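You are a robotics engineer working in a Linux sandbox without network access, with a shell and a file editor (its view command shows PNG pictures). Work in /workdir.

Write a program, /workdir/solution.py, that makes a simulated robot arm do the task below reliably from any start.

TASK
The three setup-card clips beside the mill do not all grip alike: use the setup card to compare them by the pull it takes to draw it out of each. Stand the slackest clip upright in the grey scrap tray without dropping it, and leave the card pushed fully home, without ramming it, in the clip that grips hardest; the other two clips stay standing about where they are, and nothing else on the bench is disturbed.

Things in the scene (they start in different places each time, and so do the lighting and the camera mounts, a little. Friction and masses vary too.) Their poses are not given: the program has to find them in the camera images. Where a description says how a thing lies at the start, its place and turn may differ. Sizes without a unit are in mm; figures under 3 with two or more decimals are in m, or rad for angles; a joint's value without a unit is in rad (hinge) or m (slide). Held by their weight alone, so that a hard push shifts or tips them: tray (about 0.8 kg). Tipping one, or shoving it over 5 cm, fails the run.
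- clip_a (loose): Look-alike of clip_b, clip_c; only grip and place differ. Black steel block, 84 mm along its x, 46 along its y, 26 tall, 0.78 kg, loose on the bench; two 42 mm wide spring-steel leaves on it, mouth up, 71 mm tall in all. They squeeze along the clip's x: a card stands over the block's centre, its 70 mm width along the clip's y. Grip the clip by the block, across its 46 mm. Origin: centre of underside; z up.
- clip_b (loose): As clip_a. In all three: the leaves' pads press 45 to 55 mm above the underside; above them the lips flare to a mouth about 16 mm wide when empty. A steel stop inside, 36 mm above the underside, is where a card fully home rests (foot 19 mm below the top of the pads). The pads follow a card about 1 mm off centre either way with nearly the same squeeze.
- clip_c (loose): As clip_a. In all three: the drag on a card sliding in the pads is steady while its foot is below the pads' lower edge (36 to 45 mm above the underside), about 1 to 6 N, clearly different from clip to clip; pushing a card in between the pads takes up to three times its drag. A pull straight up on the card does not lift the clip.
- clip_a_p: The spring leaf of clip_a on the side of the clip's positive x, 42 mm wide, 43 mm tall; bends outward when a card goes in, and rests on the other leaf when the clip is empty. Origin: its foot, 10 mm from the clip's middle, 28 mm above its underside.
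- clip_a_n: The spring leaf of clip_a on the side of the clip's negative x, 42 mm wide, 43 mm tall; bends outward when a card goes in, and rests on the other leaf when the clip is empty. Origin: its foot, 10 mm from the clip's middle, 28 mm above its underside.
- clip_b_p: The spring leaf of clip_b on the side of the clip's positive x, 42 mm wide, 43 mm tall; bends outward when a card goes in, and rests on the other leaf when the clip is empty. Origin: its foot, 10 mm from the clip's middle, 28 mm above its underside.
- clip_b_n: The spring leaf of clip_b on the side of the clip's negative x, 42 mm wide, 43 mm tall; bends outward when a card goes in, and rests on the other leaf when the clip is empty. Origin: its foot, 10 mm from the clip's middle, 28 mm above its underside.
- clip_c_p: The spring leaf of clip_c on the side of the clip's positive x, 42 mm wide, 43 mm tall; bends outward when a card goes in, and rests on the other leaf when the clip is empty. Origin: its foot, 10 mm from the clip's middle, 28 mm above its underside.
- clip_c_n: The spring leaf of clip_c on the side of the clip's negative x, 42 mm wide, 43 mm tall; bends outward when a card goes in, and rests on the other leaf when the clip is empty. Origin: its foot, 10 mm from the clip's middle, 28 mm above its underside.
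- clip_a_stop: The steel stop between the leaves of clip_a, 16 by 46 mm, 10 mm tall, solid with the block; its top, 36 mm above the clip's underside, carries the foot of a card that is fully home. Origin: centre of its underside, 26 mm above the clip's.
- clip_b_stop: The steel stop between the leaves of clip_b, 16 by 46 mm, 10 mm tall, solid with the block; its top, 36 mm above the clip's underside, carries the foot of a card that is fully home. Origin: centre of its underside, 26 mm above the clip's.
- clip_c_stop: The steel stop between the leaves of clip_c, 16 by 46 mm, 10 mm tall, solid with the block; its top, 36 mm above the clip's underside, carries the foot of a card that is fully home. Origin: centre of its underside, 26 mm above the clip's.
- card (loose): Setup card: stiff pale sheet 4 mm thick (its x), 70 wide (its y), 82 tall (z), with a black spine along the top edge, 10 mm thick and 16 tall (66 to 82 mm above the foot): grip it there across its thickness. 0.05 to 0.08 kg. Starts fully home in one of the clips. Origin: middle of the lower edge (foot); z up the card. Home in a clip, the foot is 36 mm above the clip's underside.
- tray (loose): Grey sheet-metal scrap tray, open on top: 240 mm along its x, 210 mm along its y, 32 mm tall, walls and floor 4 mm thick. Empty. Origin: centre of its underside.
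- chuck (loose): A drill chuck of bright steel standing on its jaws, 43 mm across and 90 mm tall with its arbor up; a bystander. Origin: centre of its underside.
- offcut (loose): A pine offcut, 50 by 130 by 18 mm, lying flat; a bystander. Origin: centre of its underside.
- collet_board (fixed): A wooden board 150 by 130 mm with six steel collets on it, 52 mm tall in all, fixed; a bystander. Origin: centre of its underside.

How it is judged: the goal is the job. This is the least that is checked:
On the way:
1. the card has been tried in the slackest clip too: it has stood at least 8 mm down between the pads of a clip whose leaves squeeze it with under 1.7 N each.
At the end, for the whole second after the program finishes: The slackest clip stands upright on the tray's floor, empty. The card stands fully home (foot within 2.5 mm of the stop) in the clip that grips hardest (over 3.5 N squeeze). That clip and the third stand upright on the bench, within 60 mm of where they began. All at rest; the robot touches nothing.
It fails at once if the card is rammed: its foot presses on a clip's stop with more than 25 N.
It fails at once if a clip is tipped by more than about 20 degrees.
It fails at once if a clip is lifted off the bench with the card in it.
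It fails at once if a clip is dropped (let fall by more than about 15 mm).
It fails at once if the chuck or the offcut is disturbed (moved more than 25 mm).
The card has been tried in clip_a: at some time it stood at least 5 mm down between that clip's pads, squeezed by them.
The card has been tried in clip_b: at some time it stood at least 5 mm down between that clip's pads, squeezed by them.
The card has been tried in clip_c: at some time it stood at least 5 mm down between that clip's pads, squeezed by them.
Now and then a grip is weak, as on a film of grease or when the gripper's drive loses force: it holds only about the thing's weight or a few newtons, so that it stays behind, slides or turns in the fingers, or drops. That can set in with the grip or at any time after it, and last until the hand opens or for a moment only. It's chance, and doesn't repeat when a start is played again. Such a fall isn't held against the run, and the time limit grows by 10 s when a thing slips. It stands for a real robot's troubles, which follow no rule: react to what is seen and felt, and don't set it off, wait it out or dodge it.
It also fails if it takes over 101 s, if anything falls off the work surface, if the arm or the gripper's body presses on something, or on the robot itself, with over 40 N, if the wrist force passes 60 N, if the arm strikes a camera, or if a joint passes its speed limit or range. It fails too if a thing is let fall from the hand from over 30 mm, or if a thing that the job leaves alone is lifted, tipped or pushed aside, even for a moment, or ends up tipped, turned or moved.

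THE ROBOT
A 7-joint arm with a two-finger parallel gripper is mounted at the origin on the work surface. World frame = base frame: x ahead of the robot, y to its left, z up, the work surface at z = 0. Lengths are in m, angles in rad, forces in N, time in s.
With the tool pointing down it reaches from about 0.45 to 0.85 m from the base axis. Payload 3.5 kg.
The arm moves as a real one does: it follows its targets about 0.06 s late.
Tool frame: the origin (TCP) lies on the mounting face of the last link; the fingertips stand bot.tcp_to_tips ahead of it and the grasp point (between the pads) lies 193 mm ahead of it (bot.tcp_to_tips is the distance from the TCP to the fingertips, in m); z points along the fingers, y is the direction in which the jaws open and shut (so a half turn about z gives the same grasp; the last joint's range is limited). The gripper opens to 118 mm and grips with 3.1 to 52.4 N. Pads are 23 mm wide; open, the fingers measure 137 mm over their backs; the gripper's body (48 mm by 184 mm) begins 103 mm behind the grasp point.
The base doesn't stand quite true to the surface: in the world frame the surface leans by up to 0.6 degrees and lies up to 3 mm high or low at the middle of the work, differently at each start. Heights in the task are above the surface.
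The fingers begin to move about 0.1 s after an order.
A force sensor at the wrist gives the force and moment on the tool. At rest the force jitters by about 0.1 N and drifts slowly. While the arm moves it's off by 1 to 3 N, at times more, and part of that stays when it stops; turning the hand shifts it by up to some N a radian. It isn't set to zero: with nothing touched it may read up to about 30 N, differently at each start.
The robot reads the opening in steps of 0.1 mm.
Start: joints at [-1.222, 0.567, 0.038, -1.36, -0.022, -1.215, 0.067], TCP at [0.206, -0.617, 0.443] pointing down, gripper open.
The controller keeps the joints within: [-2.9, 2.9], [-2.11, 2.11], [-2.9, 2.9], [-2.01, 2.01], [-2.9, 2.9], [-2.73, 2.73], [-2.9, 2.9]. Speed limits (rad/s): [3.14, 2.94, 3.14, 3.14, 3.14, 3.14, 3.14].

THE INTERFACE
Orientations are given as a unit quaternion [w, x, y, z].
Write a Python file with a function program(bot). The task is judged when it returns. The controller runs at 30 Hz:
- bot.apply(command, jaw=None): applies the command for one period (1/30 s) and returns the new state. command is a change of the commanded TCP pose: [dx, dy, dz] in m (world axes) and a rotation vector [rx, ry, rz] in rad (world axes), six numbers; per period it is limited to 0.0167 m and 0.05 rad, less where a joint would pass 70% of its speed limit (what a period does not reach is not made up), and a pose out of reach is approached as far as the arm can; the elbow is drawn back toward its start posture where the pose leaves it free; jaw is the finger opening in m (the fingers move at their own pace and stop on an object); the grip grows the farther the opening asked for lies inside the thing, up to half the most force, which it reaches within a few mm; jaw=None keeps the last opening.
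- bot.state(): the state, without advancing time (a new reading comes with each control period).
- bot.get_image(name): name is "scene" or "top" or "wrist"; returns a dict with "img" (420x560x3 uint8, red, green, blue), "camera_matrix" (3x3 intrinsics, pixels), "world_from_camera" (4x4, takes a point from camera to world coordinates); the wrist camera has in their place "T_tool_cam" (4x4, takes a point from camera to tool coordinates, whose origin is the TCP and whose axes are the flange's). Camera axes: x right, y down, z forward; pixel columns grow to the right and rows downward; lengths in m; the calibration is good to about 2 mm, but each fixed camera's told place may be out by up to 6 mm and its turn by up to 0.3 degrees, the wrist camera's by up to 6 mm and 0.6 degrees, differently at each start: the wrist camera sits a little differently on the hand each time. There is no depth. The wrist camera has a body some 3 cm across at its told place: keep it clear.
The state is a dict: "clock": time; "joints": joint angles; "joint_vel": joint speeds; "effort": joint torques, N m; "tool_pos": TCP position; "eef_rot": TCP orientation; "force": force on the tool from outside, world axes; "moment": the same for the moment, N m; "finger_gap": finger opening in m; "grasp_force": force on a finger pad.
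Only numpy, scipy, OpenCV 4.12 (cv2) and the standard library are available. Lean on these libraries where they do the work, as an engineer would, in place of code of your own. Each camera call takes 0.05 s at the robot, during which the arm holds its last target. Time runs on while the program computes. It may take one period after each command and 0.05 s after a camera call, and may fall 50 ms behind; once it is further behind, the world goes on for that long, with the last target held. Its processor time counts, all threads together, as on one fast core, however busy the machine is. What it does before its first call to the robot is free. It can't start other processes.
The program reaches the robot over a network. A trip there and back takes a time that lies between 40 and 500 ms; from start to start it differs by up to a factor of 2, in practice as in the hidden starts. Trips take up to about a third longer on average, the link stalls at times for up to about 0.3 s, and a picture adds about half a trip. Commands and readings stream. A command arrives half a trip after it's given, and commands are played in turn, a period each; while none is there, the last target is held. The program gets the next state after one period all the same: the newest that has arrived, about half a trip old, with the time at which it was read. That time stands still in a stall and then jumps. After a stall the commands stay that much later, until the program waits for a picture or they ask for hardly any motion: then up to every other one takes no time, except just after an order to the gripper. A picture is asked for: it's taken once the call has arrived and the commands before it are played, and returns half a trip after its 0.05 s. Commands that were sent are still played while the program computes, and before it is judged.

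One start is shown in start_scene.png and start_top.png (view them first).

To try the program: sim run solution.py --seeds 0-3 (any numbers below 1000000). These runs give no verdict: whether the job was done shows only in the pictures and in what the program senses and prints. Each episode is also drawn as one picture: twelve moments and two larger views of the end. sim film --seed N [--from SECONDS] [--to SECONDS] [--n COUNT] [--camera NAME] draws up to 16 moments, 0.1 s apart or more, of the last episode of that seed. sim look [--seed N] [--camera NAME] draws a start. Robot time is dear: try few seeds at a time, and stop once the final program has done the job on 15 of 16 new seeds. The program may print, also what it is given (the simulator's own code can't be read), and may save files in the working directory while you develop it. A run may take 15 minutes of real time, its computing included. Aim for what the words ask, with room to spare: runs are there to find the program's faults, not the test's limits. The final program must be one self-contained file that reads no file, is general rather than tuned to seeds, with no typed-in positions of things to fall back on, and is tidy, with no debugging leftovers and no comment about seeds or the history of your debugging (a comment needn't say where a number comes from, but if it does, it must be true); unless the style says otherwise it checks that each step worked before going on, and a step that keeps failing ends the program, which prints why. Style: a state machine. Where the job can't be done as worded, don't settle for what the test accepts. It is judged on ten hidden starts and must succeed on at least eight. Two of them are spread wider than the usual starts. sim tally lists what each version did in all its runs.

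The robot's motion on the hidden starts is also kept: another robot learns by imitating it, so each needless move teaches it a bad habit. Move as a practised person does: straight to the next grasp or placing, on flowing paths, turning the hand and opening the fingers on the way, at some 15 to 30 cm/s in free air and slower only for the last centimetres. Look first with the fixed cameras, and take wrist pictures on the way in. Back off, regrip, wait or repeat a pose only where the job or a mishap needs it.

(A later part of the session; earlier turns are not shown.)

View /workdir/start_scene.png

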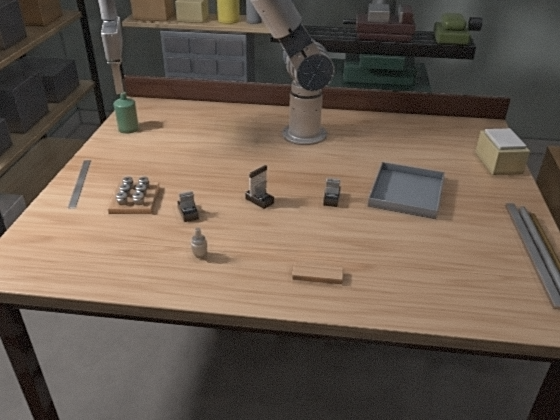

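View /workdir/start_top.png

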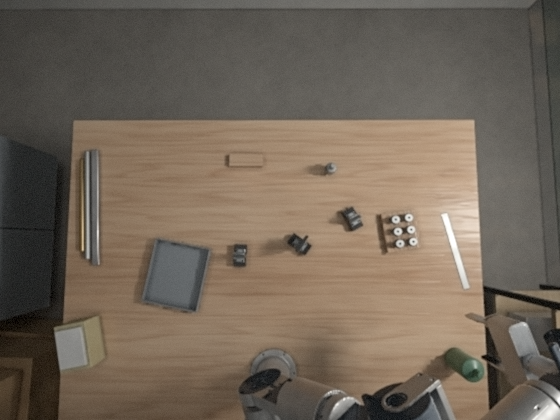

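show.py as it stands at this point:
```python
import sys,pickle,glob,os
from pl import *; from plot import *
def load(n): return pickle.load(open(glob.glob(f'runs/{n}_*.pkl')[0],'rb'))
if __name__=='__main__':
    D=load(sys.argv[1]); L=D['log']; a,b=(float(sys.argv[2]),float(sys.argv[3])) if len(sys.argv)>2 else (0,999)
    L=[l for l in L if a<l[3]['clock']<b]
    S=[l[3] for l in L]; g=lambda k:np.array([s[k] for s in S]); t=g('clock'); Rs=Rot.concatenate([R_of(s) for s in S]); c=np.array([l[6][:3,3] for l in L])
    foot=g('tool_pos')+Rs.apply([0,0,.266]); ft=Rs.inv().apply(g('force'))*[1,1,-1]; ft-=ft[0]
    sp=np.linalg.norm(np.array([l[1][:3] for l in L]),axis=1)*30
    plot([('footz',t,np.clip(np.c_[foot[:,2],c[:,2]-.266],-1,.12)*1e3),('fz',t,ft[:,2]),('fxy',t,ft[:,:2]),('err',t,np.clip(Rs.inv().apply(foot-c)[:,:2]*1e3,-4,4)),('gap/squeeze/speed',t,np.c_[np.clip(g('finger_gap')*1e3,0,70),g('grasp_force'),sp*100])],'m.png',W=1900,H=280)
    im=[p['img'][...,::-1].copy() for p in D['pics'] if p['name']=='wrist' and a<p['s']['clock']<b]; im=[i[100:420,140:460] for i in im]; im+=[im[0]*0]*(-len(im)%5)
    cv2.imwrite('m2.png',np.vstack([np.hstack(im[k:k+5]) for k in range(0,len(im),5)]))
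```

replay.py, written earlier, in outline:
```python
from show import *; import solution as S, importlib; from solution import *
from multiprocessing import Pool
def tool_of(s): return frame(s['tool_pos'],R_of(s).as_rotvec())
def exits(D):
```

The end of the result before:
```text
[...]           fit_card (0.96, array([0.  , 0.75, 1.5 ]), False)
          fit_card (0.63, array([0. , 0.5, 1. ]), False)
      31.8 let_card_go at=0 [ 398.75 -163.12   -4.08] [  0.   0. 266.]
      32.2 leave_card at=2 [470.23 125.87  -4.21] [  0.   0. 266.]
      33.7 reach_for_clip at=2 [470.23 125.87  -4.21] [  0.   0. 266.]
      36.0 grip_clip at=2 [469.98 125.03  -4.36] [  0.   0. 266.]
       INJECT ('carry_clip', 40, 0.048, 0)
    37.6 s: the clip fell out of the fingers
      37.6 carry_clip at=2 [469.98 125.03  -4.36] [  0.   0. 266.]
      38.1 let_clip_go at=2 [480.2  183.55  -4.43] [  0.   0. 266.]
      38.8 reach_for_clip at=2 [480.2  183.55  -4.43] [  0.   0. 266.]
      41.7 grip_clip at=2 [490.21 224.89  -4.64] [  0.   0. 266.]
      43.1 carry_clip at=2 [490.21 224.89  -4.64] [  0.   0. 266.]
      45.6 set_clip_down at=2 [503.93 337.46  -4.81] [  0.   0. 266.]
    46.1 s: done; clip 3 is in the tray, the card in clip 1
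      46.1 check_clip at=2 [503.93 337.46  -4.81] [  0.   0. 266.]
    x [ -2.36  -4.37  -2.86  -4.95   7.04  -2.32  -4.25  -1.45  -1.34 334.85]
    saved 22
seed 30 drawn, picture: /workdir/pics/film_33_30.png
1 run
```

```bash
cd /workdir; sim film --seed 30 --from 36.5 --to 47 --n 12; python3 show.py 22 33 50
```

View /workdir/m2.png

View /workdir/pics/film_33_30.png

```text
picture: /workdir/pics/part_0_30.png
```

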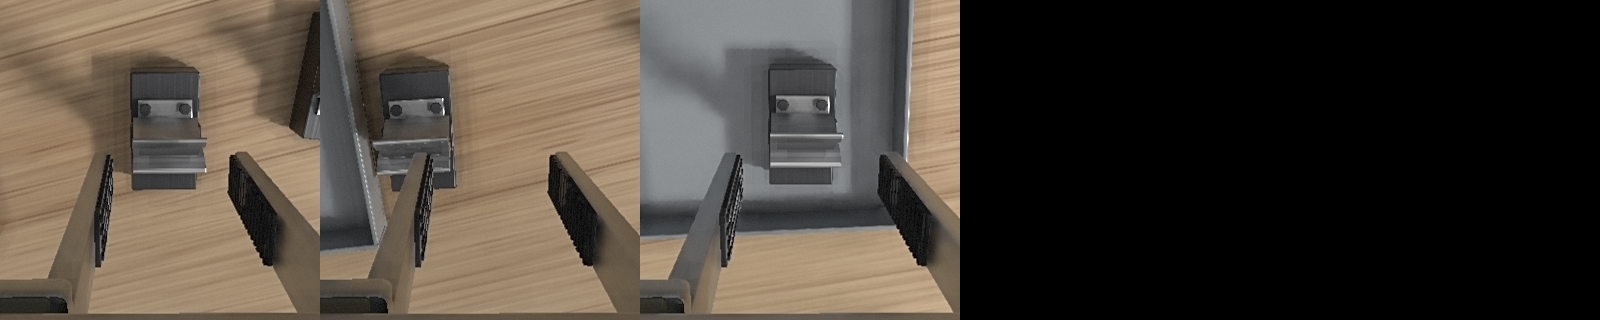

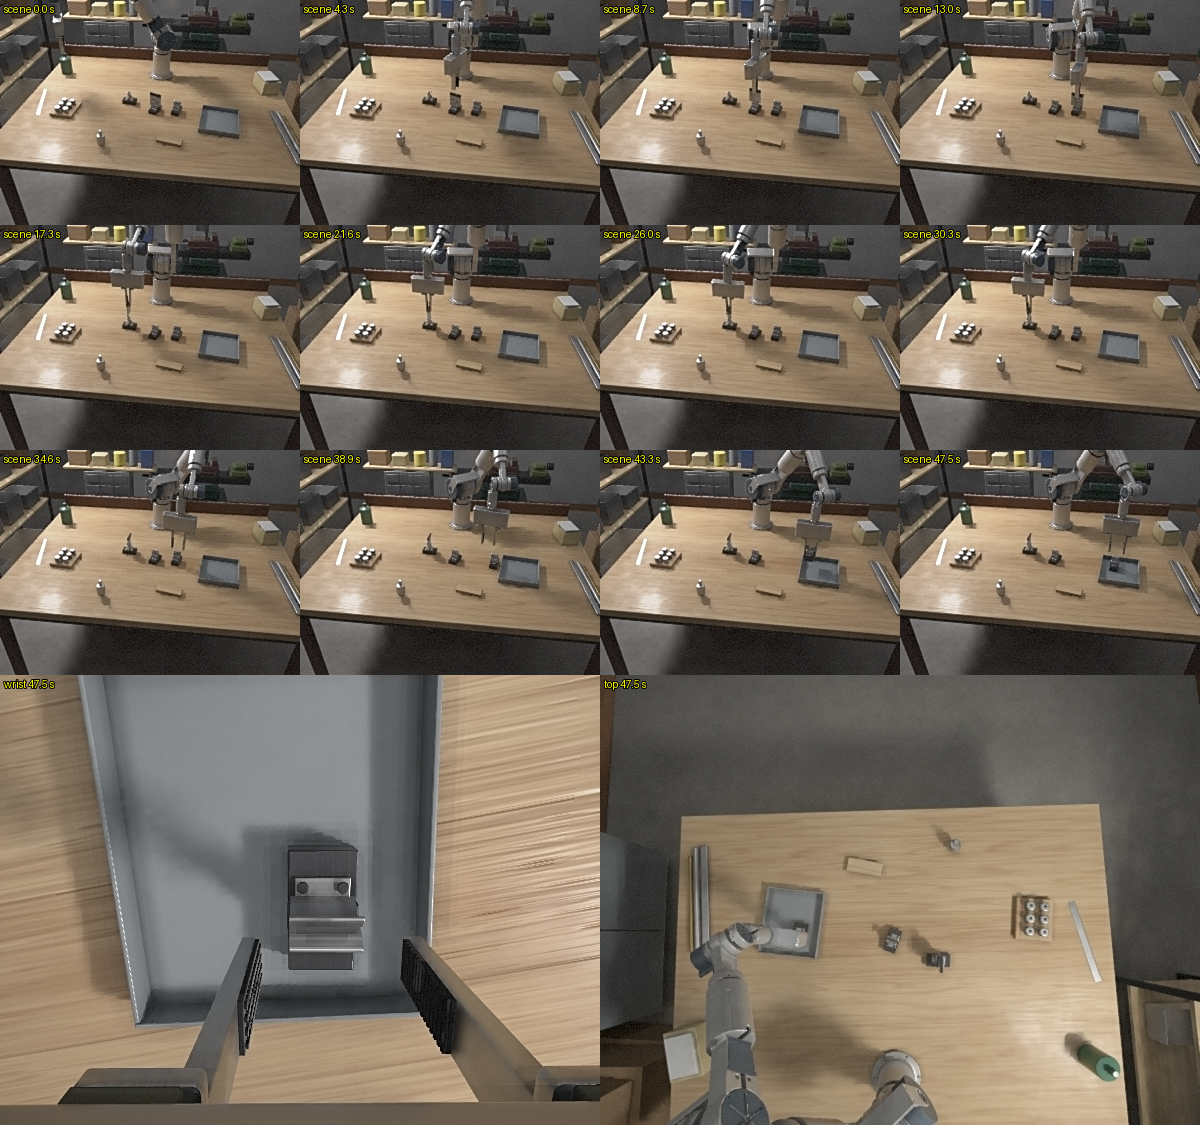

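```bash
cd /workdir; export OMP_NUM_THREADS=1 OPENBLAS_NUM_THREADS=1; cat > t18.py <<'E'
from replay import *
np.set_printoptions(precision=2)
for n in [0]+list(range(3,18))+[20,22]:
    D=load(n); L=D['log']; J=np.array([l[3]['joints'] for l in L]); rel=np.array([np.arctan2(*l[3]['tool_pos'][[1,0]])-yaw_of(tool_of(l[3])) for l in L]); off=(J[:,6]-rel+np.pi)%(2*np.pi)-np.pi
    p=[p for p in D['pics'] if p['tag']=='find_card'][0]; B=Bench(p['T_tool_cam'],[frame([*D['hist'][0][3][10+3*j:12+3*j],0]) for j in range(3)]); B.x=[h[3] for h in D['hist'] if h[0]=='find_card'][0]
    f=fit_card(View(p,tool_of(p['s'])@B.mount()),B.clip(p['at'])@frame(UP*HOME),-.005,.005)
    print(n,'j7',J[:,6].min().round(2),J[:,6].max().round(2),'off',off.min().round(2),off.max().round(2),'j3',J[:,2].min().round(2),J[:,2].max().round(2),'card %.2f'%f.score,f.shift*1e3)
log,P=pickle.load(open('d/p1.pkl','rb')); B=Bench(P[2]['T_tool_cam'],[frame([*q[:2],0],UP*q[2]) for q in np.reshape([0.64977,-0.14421,0.85501,0.48165,0.01868,2.33213,0.49839,-0.26023,1.66851],(3,3))]); B.calibrate(P[2],.1179)
for k,i in((10,0),(12,1),(7,0)): print('empty',fit_card(View(P[k],tool_of(P[k]['s'])@B.mount()),B.clip(i)@frame(UP*HOME),-.005,.005).score)
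E
python3 t18.py; sed -n '/^# -* motion/,$p' solution.py
```

```text
0 j7 -0.71 1.26 off -0.12 0.19 j3 -0.29 0.26 card 1.39 [ 0.  -1.5 -2. ]
3 j7 -1.13 1.42 off -0.25 0.19 j3 -0.5 0.26 card 1.08 [ 0.   4.5 -0. ]
4 j7 -0.5 1.03 off -0.09 0.2 j3 -0.26 0.29 card 1.03 [ 0.   1.5 -1. ]
5 j7 -0.9 2.12 off -0.12 0.2 j3 -0.33 0.25 card 1.28 [ 0.   -0.25 -2.5 ]
6 j7 -1.33 1.6 off -0.36 0.11 j3 -0.7 0.1 card 1.21 [ 0.    4.25 -4.  ]
7 j7 -0.83 1.03 off -0.1 0.19 j3 -0.28 0.27 card 1.17 [ 0.    4.75 -3.  ]
8 j7 -0.72 2.02 off -0.12 0.2 j3 -0.28 0.3 card 1.43 [ 0.   0.  -2.5]
9 j7 -0.58 1.72 off -0.15 0.12 j3 -0.28 0.13 card 1.30 [ 0.   3.  -0.5]
10 j7 -0.73 1.35 off -0.11 0.19 j3 -0.32 0.26 card 1.25 [ 0.  -2.5 -3.5]
11 j7 -0.83 2.28 off -0.07 0.23 j3 -0.23 0.34 card 1.10 [ 0. -4. -2.]
12 j7 -1.27 0.41 off -0.26 0.18 j3 -0.33 0.23 card 1.03 [ 0.  3. -1.]
13 j7 0.02 2.17 off -0.44 0.13 j3 -0.59 0.17 card 1.06 [ 0.    1.25 -2.5 ]
14 j7 0.07 2.42 off -0.07 0.16 j3 -0.24 0.21 card 0.97 [ 0.  4. -3.]
15 j7 -0.57 2.18 off -0.11 0.27 j3 -0.25 0.43 card 1.10 [ 0.   -0.25 -5.  ]
16 j7 -1.2 0.38 off -0.15 0.23 j3 -0.37 0.36 card 1.36 [ 0.   -2.25 -5.  ]
17 j7 0.07 1.82 off 0.01 0.07 j3 -0.09 0.04 card 0.95 [ 0.   -4.25 -2.5 ]
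20 j7 -1.14 1.82 off -0.37 0.12 j3 -0.55 0.12 card 0.94 [ 0.  -4.5 -2.5]
22 j7 -0.68 2.11 off -0.48 0.07 j3 -0.67 0.04 card 1.02 [ 0.   -0.25 -1.  ]
empty 0.2900249619657795
empty 0.38274404876649964
empty 0.3491474174998712
# ---------------------------------------------------------------- motion

Reading = namedtuple("Reading", "clock tool lift gap squeeze")


def never():
    return False


class Arm:
    """Streams straight legs through a smoothing window, so that one leg flows into the next."""

    WINDOW = np.hanning(13)[1:-1] / np.hanning(13).sum()

    def __init__(self, bot):
        self.bot, self.log, self.picture_times, self.order = bot, [], [], None
        self.record(bot.state())
        self.restart()

    @property
    def now(self):
        return self.log[-1]

    def restart(self):
        """Take the measured pose as the commanded one."""
        self.sent = self.now.tool
        self.aim = np.r_[self.sent[:3, 3], yaw_of(self.sent)]
        self.recent = deque([self.aim] * len(self.WINDOW), len(self.WINDOW))

    def record(self, state):
        if not self.log or state["clock"] > self.now.clock:
            tool = frame(state["tool_pos"], Rotation.from_quat(state["eef_rot"], scalar_first=True).as_rotvec())
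            self.log.append(Reading(state["clock"], tool, state["force"][2], state["finger_gap"], state["grasp_force"]))

    def lift(self, n=5):
        """The upward force on the tool, as the sensor reads it."""
        return np.median([r.lift for r in self.log[-n:]])

    def jaw(self, opening):
        self.order = opening

    def grip(self, width, squeeze):
        """A light squeeze lets the thing slide before this stiff arm can press it hard on anything."""
        self.jaw(width - squeeze / GRIP_STIFFNESS)

    def tick(self):
        self.recent.append(self.aim)
        *p, yaw = self.WINDOW @ np.array(self.recent)
        target = pointing_down(p, yaw)
        turn = Rotation.from_matrix(target[:3, :3] @ self.sent[:3, :3].T).as_rotvec()
        self.record(self.bot.apply(np.r_[target[:3, 3] - self.sent[:3, 3], turn], self.order))
        self.sent, self.order = target, None

    def follow(self, path, speed, unless=never):
        """Run along points (x, y, z, yaw) of the TCP; False if `unless` cut it short."""
        steps = np.diff(path, axis=0)
        time = np.r_[0, np.cumsum(np.maximum(np.linalg.norm(steps[:, :3], axis=1) / speed, np.abs(steps[:, 3]) / TURN))]
        for t in np.linspace(0, time[-1], 1 + int(np.ceil(time[-1] / PERIOD)))[1:]:
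            self.aim = np.array([np.interp(t, time, column) for column in path.T])
            self.tick()
            if unless():
                return False
        return True

    def go(self, p, yaw, speed=FAST, unless=never):
        path = np.linspace(self.aim, [*p, yaw], 40)
        path[:, :2] = round_base(path[:, :2])
        return self.follow(path, speed, unless)

    def go_to_height(self, z, speed, unless=never):
        return self.go([*self.aim[:2], z], self.aim[3], speed, unless)

    def hold(self, seconds):
        for _ in range(round(seconds / PERIOD)):
            self.tick()

    def finish(self):
        """Let the last leg run out."""
        while np.abs(self.recent[0] - self.aim).max() > 1e-9:
            self.tick()

    def wait(self, until, seconds=2.):
        for _ in range(round(seconds / PERIOD)):
            if until():
                return True
            self.tick()
        return until()

    def picture(self, name):
        asked = self.now.clock
        picture = self.bot.get_image(name)
        self.record(self.bot.state())
        self.picture_times.append(self.now.clock - asked)
        return picture

    def reaction_time(self):
        """From a touch until the arm has stopped: a trip over the network, the window and the arm's lag."""
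        return np.median(self.picture_times) / 1.5 + .2

    def stop_and_look(self, settle=.13):
        """A wrist picture from the end of the path."""
        self.finish()
        self.hold(settle)
        picture = self.picture("wrist")
        if np.linalg.norm(self.now.tool[:3, 3] - self.aim[:3]) > .006:
            if not self.wait(lambda: np.linalg.norm(self.now.tool[:3, 3] - self.aim[:3]) < .004, .8):
                self.restart()
            picture = self.picture("wrist")
        return picture

    def nearest_yaw(self, yaw, p):
        """Of the hand's turns that give this grasp at p, the nearest that the last joint allows."""
        options = yaw + np.pi * np.arange(-3, 4)
        options = options[np.abs(options - np.arctan2(p[1], p[0])) < 2.3]
        return options[np.abs(options - self.aim[3]).argmin()]


# ---------------------------------------------------------------- the job

def pull_from(clock, height, lift):
    """The drag on a card, from the force on the hand against the height of the foot as it is drawn out.

    The drag is steady until the foot leaves the pads; then the lips help the card on for a few mm.
    That shape is fitted along with the sensor's zero, allowing for its jitter and its slow wander,
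    and averaged over the heights at which the pads may really end. Returns the drag and that height."""
    lag = np.abs(clock - clock[:, None])
    noise = .1 ** 2 * np.eye(len(clock)) + .2 ** 2 * np.exp(-lag / .07) + .12 ** 2 * np.exp(-lag / 2)
    whiten = np.linalg.inv(np.linalg.cholesky(noise))
    fits, costs = [], []
    for error in np.arange(-.004, .0041, .00025):
        shape = np.interp(height - PADS_TOP - error, [-.0003, .0003, .005, .007], [-1, .35, .25, 0])
        (pull, _), misfit, *_ = np.linalg.lstsq(whiten @ np.c_[shape, np.ones_like(shape)], whiten @ lift)
        fits.append((pull, PADS_TOP + error))
        costs.append(misfit.sum() + (error / .0015) ** 2)
    return np.average(fits, axis=0, weights=np.exp((min(costs) - np.array(costs)) / 2))


class Job:
    """Each state is a method that does one step, checks it and returns the next state."""

    def __init__(self, bot):
        self.arm = Arm(bot)
        self.setbacks = Counter()
        self.bench = self.tray = self.clutter = None
        self.at = None                  # the clip being worked on
        self.pulls = [[], [], []]
        self.unchecked = None           # clip whose newest pull awaits proof that the card didn't slip
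        self.stops = {}                 # per clip: the stop's height, from where the pull was felt to end
        self.sure_of_foot = False       # the card is held as it was first gripped, with clip and spine agreeing on how
        self.shaky = False              # the card has slid in the present grip
        self.card = None                # pose of the card in the tool frame
        self.card_bias = None           # what to add to the card's height as the wrist camera sees it
        self.seated = None              # whether the stop was felt, after a push meant to be the last
        self.card_rise = 0.             # how far above home the card stands while it isn't held
        self.unloaded = None            # the force reading when the hand last touched nothing
        self.gripped_at = None          # length of the arm's log when the clip was gripped
        self.lifted_from = None         # TCP height at which the clip was gripped

    def run(self):
        state = self.survey
        while state:
            state = state()

    def retry(self, why, state):
        self.setbacks[why] += 1
        if self.setbacks[why] >= TRIES:
            raise Failure(f"{why}, {TRIES} times")
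        print(f"{self.arm.now.clock:.1f} s: {why}")
        return state

    # ---- helpers

    def tool_for_card(self, height):
        """TCP place and yaw that put the card's foot `height` above the current clip's underside."""
        clip = self.bench.clip(self.at)
        foot = carry(clip, UP * height)
        yaw = self.arm.nearest_yaw(yaw_of(clip) + np.pi / 2, foot)
        return foot - pointing_down([0, 0, 0], yaw)[:3, :3] @ self.card[:3, 3], yaw

    def card_to(self, height, speed, unless=never):
        return self.arm.go(*self.tool_for_card(height), speed, unless)

    def foot_height(self, reading):
        return (reading.tool @ self.card)[2, 3] - self.bench.clip(self.at)[2, 3]

    def card_gone(self):
        return self.arm.now.gap < .007

    def look(self, holding=False, card_inside=False, settle=.13):
        """Take a wrist picture and refine the current clip: (view, whether the clip was seen)."""
        picture = self.arm.stop_and_look(settle)
        tool = self.arm.now.tool
        view = View(picture, tool @ self.bench.mount())
        bodies = [(tool, box) for box in finger_boxes(self.arm.now.gap)]
        bodies += [(tool @ self.card, box) for box in (SHEET, SPINE) if holding]
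        return view, self.bench.refine(self.at, view, tool, bodies, card_inside)

    def check_card(self, view, fresh=False):
        """Compare the card's pose in the hand with a wrist view; correct it if it has slid or is `fresh`."""
        view.camera = self.bench.mount()
        fit = fit_card(view, self.card @ frame(-UP * (self.card_bias or 0)), -.025, .035)
        self.shaky = not fresh and (self.shaky or fit.moved)
        if fresh or fit.moved:
            self.card = self.card @ frame(fit.shift)
            self.sure_of_foot = False

    def enter(self, height, drag):
        """Push the card through the pads' top with a firm grip, and on to `height` with a light one."""
        foot = self.foot_height(self.arm.now)
        if foot > PADS_TOP - .005:
            self.arm.grip(SPINE_WIDTH, FIRM)
            self.card_to(PADS_TOP - .009, PUSH)
        self.arm.grip(SPINE_WIDTH, 2.5 + drag)
        if foot > height:
            self.card_to(height, PUSH)

    def ranking(self):
        """The clips from slackest to hardest."""
        return np.argsort([np.mean(p) for p in self.pulls])

    def to_try(self):
        """Clips whose pull is unknown or too like another's."""
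        untried = [i for i in range(3) if not self.pulls[i]]
        if untried:
            return untried
        mean = [np.mean(p) for p in self.pulls]
        return [i for i in range(3) if len(self.pulls[i]) < 2
                and any(j != i and abs(mean[i] - mean[j]) < LEAST_MARGIN for j in range(3))]

    def next_clip(self):
        return min(self.to_try() or [self.ranking()[-1]],
                   key=lambda i: np.linalg.norm(self.bench.clip(i)[:2, 3] - self.arm.aim[:2]))

    # ---- states: the card

    def survey(self):
        top, scene, wrist = (self.arm.picture(name) for name in ("top", "scene", "wrist"))
        top, scene = (View(p, p["world_from_camera"]) for p in (top, scene))
        plan = plan_view(top, TRAY[1, 2])
        self.tray = find_tray(plan)
        if self.tray is None:
            return self.retry("the tray isn't in sight", self.survey)
        clips = find_clips(top, scene, plan, self.tray)[:3]
        if len(clips) < 3:
            return self.retry("fewer than three clips are in sight", self.survey)
        self.bench = Bench(wrist["T_tool_cam"], [c.pose for c in clips])
        if not self.bench.calibrate(wrist, self.arm.now.gap):
            return self.retry("the wrist camera doesn't show the finger pads", self.survey)
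        self.clutter = greyness(plan) > .55
        self.at = int(np.argmax([c.card for c in clips]))
        return self.reach_for_card

    def reach_for_card(self):
        self.card = card_in_tool(0, CARD_REACH)
        self.arm.jaw(CARD_JAW)
        self.card_to(HOVER, FAST)
        return self.find_card

    def find_card(self):
        view, seen = self.look(card_inside=True)
        if not seen:
            self.bench.loosen(self.at, .01, .1)
            return self.retry("the clip with the card isn't where it was seen", self.find_card)
        home = self.bench.clip(self.at) @ frame(UP * HOME)
        if view.search(home, SPINE, [0], 6, 1)[0] < .15:
            self.at = (self.at + 1) % 3
            return self.retry("the card isn't in this clip", self.reach_for_card)
        return self.grip_card

    def grip_card(self):
        """Close the fingers lightly on the spine of the card, which stands in the current clip."""
        arm = self.arm
        self.card = card_in_tool(0, CARD_REACH)
        if self.foot_height(arm.now) > HOME + self.card_rise + .025:
            self.card_to(HOME + self.card_rise + .025, NEAR)
        self.card_to(HOME + self.card_rise, NEAR * .7)
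        arm.finish()
        arm.grip(SPINE_WIDTH, 6)
        arm.hold(.3)
        view, _ = self.look(holding=True)
        if not arm.wait(lambda: arm.now.gap < SPINE_WIDTH + .001 and arm.now.squeeze > .3, .6):
            return self.retry("the fingers find no card in the clip", self.let_card_go)
        self.check_card(view, fresh=True)
        if self.card_bias is None:
            self.card_bias = HOME - self.foot_height(arm.now)
            self.card = self.card @ frame(UP * self.card_bias)
            self.sure_of_foot = abs(self.card_bias) < .004
        if not self.to_try() and self.at == self.ranking()[-1]:
            return self.push_home
        return self.insert if self.foot_height(arm.now) > TRIAL + .002 else self.draw

    def draw(self):
        """Draw the card out at a slow, steady pace and measure the pull."""
        arm, first, start = self.arm, len(self.arm.log), self.foot_height(self.arm.now)

        def weak():
            return self.card_gone() or all(r.squeeze < .95 * FULL_SQUEEZE and self.foot_height(r) > start + .006
                                           for r in arm.log[-2:])

        self.bench.loosen(self.at, .0007, .01)
        self.card_to(start + .004, PULL)    # the arm may dip as it reverses, so the grip is firmed only now
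        arm.grip(SPINE_WIDTH, FIRM)
        if self.card_to(CLEAR + .001, PULL, weak) and self.card_to(HOVER, NEAR * .6, weak):
            arm.wait(lambda: weak() or self.foot_height(arm.now) > CLEAR)
        if weak():
            return self.retry("the grip on the card gave way", self.put_card_back)
        clock, height, lift = np.array([(r.clock, self.foot_height(r), r.lift) for r in arm.log[first:]]).T
        sliding = (height > start + .001) & (height < CLEAR)
        if min(np.sum(sliding & (height < PADS_TOP - .002)), np.sum(sliding & (height > PADS_TOP + .002))) < 8:
            return self.retry("too few force readings came through", self.carry_card)
        pull, pads_top = pull_from(clock[sliding], height[sliding], lift[sliding])
        print(f"{arm.now.clock:.1f} s: clip {self.at + 1} takes a pull of {pull:.2f} N")
        self.pulls[self.at].append(pull)
        self.stops[self.at] = self.bench.clip(self.at)[2, 3] + pads_top - (PADS_TOP - HOME)
        self.unchecked = self.at
        return self.carry_card

    def carry_card(self):
        source, target = self.at, self.next_clip()
        if target != source:
            if self.card_to(TRAVEL, NEAR * 1.5, self.card_gone):
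                self.at = target
                self.card_to(TRAVEL, FAST, self.card_gone)
            if self.card_gone():
                self.at = source
                self.card_to(TRAVEL, FAST)
            self.card_to(HOVER, NEAR)
        return self.aim_card

    def aim_card(self):
        view, seen = self.look(holding=True)
        if self.card_gone():
            return self.retry("the card slid out of the fingers", self.let_card_go)
        if not seen:
            self.bench.loosen(self.at, .01, .1)
            return self.retry("the clip isn't where it was seen", self.aim_card)
        self.unloaded = self.arm.lift(1)
        self.check_card(view)
        if self.shaky and self.unchecked is not None:
            self.pulls[self.unchecked].pop()
        self.unchecked = None
        self.card_to(MOUTH, NEAR * .6)
        return self.insert if self.to_try() else self.push_home

    def insert(self):
        """Push the card between the pads, short of the stop."""
        if self.sure_of_foot:
            self.card_to(TRIAL, PUSH)
        else:
            self.enter(TRIAL, drag=5)
        view, _ = self.look(holding=True, settle=0)
        self.check_card(view)
        if self.shaky or self.card_gone():
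            return self.retry("the card slid in the fingers", self.let_card_go)
        return self.draw

    def push_home(self):
        """Creep onto the stop so slowly that the arm halts within half a millimetre of touching it."""
        arm, first = self.arm, len(self.arm.log)
        drag = np.mean(self.pulls[self.at])
        stop = self.stops[self.at] - self.bench.clip(self.at)[2, 3]
        doubt = .0005 if self.sure_of_foot else .002

        def on_stop():
            felt = [((r.tool @ self.card)[2, 3] - self.stops[self.at], r.lift) for r in arm.log[first:]]
            sliding = [lift for above, lift in felt if .003 < above < .015]
            level = np.median(sliding) if len(sliding) > 3 else self.unloaded + drag
            return any(above < .005 and lift > level + 2.5 for above, lift in felt)

        self.enter(stop + doubt, drag)
        self.card_to(stop - doubt - .002, .0005 / arm.reaction_time(), on_stop)
        self.seated = arm.wait(on_stop, arm.reaction_time())
        return self.let_card_go

    def put_card_back(self):
        """Stand a card that is badly held between the pads, so that it can be let go."""
        if not self.card_gone():
            self.check_card(self.look(holding=True, settle=0)[0])
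        if not self.card_gone() and self.foot_height(self.arm.now) > PADS_TOP - .004:
            self.card_to(PADS_TOP - .007, PUSH)
        self.arm.finish()
        return self.let_card_go

    def let_card_go(self):
        """Open the fingers only a little, so that the card can't topple, and see how it stands."""
        seated, self.seated = self.seated, None
        if self.unchecked is not None:
            self.pulls[self.unchecked].pop()
            self.unchecked = None
        self.arm.jaw(CARD_JAW if self.card_gone() else .018)
        self.card = card_in_tool(0, CARD_REACH)
        if not seated:
            self.arm.hold(.2)
            if self.foot_height(self.arm.now) < TRIAL:    # lower down, the hand hides a card that stands high
                self.card_to(TRIAL + .003, NEAR * .6)
        view, _ = self.look(card_inside=True)
        self.unloaded = self.arm.lift(1)
        home = self.bench.clip(self.at) @ frame(UP * (HOME - (self.card_bias or 0)))
        fit = max((fit_card(view, home @ frame([lean, 0, 0]), -.002, .03) for lean in (0, -.004, .004)),
                  key=lambda f: f.score)
        self.card_rise = max(fit.shift[2], 0)
        if seated is None:
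            return self.grip_card
        if seated and self.card_rise < .005:
            return self.leave_card
        return self.retry("the card didn't go home", self.grip_card)

    def leave_card(self):
        self.arm.jaw(CLIP_JAW)
        self.card_to(HOVER, NEAR * 1.5)
        self.at = int(self.ranking()[0])
        return self.reach_for_clip

    # ---- states: the slackest clip

    def tool_for_clip(self, height):
        clip = self.bench.clip(self.at)
        p = clip[:3, 3] + UP * (CLIP_REACH + height)
        return p, self.arm.nearest_yaw(yaw_of(clip), p)

    def reach_for_clip(self):
        self.arm.go(*self.tool_for_clip(.135))
        self.arm.go(*self.tool_for_clip(CLIP_HOVER), FAST * .6)
        return self.grip_clip

    def grip_clip(self):
        arm = self.arm
        if not self.look()[1]:
            self.bench.loosen(self.at, .01, .1)
            return self.retry("the slackest clip isn't where it was seen", self.grip_clip)
        if over_tray(self.tray, self.bench.clip(self.at)[:3, 3], -.03):
            return self.check_clip
        self.unloaded = arm.lift(1)
        for height, speed in ((.065, NEAR), (.015, NEAR * 1.5), (0, NEAR * .6)):
            arm.go(*self.tool_for_clip(height), speed)
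        arm.finish()
        arm.grip(BLOCK_WIDTH, 15)
        self.gripped_at = len(arm.log)
        if not arm.wait(lambda: arm.now.squeeze > 3) or abs(arm.now.gap - BLOCK_WIDTH) > .002:
            return self.retry("the fingers missed the block", self.let_clip_go)
        self.lifted_from = arm.now.tool[2, 3]
        return self.carry_clip

    def clip_gone(self):
        arm = self.arm
        aloft = all(r.tool[2, 3] > self.lifted_from + .004 for r in arm.log[-5:])
        return arm.now.gap < BLOCK_WIDTH - .002 or (aloft and arm.lift() > self.unloaded - 3.5)

    def spot_in_tray(self):
        """A place well inside the tray that is near, but not too near the base."""
        tray = frame([*self.bench.top_camera_error(), 0]) @ self.tray
        spots = carry(tray, np.array([[x, y, 0] for x in np.linspace(-.04, .04, 9) for y in np.linspace(-.025, .025, 5)]))
        cost = np.linalg.norm(spots[:, :2] - self.arm.aim[:2], axis=1)
        cost += 5 * np.maximum(INNER_RADIUS - np.linalg.norm(spots[:, :2], axis=1), 0)
        return spots[cost.argmin(), :2]

    def route(self, goal):
        """A curve to the tray and a height for it: low past what stands on the bench, else over it all."""
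        def draw(pose, box, value):
            quad = (carry(pose, corners(box)[[0, 2, 6, 4]])[:, :2] - GRID_ORIGIN) / CELL
            cv2.fillConvexPoly(free, quad[:, ::-1].round().astype(np.int32), value)

        free = cv2.erode((~self.clutter).astype(np.uint8), np.ones((7, 7), np.uint8))
        room = np.array([[-.03] * 3, [.03] * 3])
        draw(self.tray, TRAY + room, 1)
        for xy in self.bench.first_seen:
            draw(frame([*xy, 0]), 2.4 * room, 1)
        for i in {0, 1, 2} - {self.at}:
            for box in (BLOCK, SPINE):
                draw(self.bench.clip(i), box, 0)
        clearance = cv2.distanceTransform(free, cv2.DIST_L2, 3) * CELL
        start = self.arm.aim[:2]
        rim = [[x, y] for x in np.linspace(-.042, .042, 7) for y in (-.023, 0, .023)] + [[0, -.035], [0, .035]]
        rim = rim @ self.bench.clip(self.at)[:2, :2].T

        def gap(path):
            return sample(clearance, ((path[:, None] + rim - GRID_ORIGIN) / CELL)[..., ::-1]).min()

        needed = np.clip(gap(start[None]) - .003, .008, .022)
        side = (goal - start)[::-1] * [1, -1]
        t = np.linspace(0, 1, 40)[:, None]
        curves = [round_base(start + t * (goal - start) + bow * 4 * t * (1 - t) * (1 + skew * (2 * t - 1)) * side)
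                  for bow in np.linspace(-.3, .3, 25) for skew in (0, -.6, .6)]
        for curve in sorted(curves, key=lambda c: np.linalg.norm(np.diff(c, axis=0), axis=1).sum()):
            if gap(curve) >= needed:
                return curve, TRAY[1, 2] + .03
        return round_base(start + t * (goal - start)), HOME + SPINE[1, 2] + .022

    def carry_clip(self):
        arm = self.arm
        curve, height = self.route(self.spot_in_tray())
        z = self.lifted_from + height
        held = (arm.go_to_height(self.lifted_from + .015, NEAR * .5, self.clip_gone)
                and arm.go_to_height(z, NEAR * (1 if height < .1 else 1.8), self.clip_gone))
        arm.wait(lambda: self.clip_gone() or arm.log[-6].tool[2, 3] > self.lifted_from + .004)
        if not held or self.clip_gone():
            return self.retry("the clip stayed behind", self.let_clip_go)
        if not arm.follow(np.c_[curve, np.tile(arm.aim[2:], (len(curve), 1))], FAST * .85, self.clip_gone):
            return self.retry("the clip fell out of the fingers", self.let_clip_go)
        return self.set_clip_down

    def set_clip_down(self):
        arm = self.arm
        floor = self.bench.height(arm.aim[:2]) + TRAY_FLOOR + CLIP_REACH

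        def landed():
            return arm.lift(3) > self.unloaded - 2

        for height, speed in ((.02, NEAR * 1.3), (.003, NEAR * .6), (-.006, TOUCH)):
            if not arm.go_to_height(floor + height, speed, landed):
                break
        if not arm.wait(landed):
            raise Failure("the tray's floor wasn't felt under the clip")
        if arm.now.tool[2, 3] > floor + .03:
            return self.retry("the clip fell out of the fingers", self.let_clip_go)
        self.bench.move(self.at, arm.now.tool)
        arm.jaw(CLIP_JAW + .01)
        arm.hold(.3)
        arm.go_to_height(floor + .09, NEAR * 1.7)
        return self.check_clip

    def let_clip_go(self):
        """The clip has left the hand: open it and go back to where its weight was last felt."""
        arm = self.arm
        laden = [r for r in arm.log[self.gripped_at:] if r.lift < self.unloaded - 4.5 and r.gap > BLOCK_WIDTH - .002]
        if laden:
            self.bench.move(self.at, laden[-1].tool)
        self.bench.loosen(self.at, .01, .1)
        arm.jaw(CLIP_JAW)
        arm.finish()
        arm.go_to_height(max(arm.aim[2], self.tool_for_clip(CLIP_HOVER)[0][2]), NEAR * 1.5)
        if np.linalg.norm(self.bench.clip(self.at)[:2, 3] - arm.aim[:2]) < .02:
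            return self.grip_clip
        return self.reach_for_clip

    def check_clip(self):
        view = View(self.arm.stop_and_look(0), self.arm.now.tool @ self.bench.mount())
        pose = frame(UP * TRAY_FLOOR) @ self.bench.clip(self.at)
        score, pose = view.search(pose, LID, [-4, 0, 4], 8, 1, view.cover([(pose, LEAVES)], 3))
        if score < .15 or not over_tray(self.tray, pose[:3, 3], -.03):
            raise Failure("the clip isn't seen standing in the tray")
        print(f"{self.arm.now.clock:.1f} s: done; clip {self.at + 1} is in the tray, the card in clip {self.ranking()[-1] + 1}")
        return None


def program(bot):
    try:
        Job(bot).run()
    except Failure as why:
        print(f"Stopped: {why}")
```

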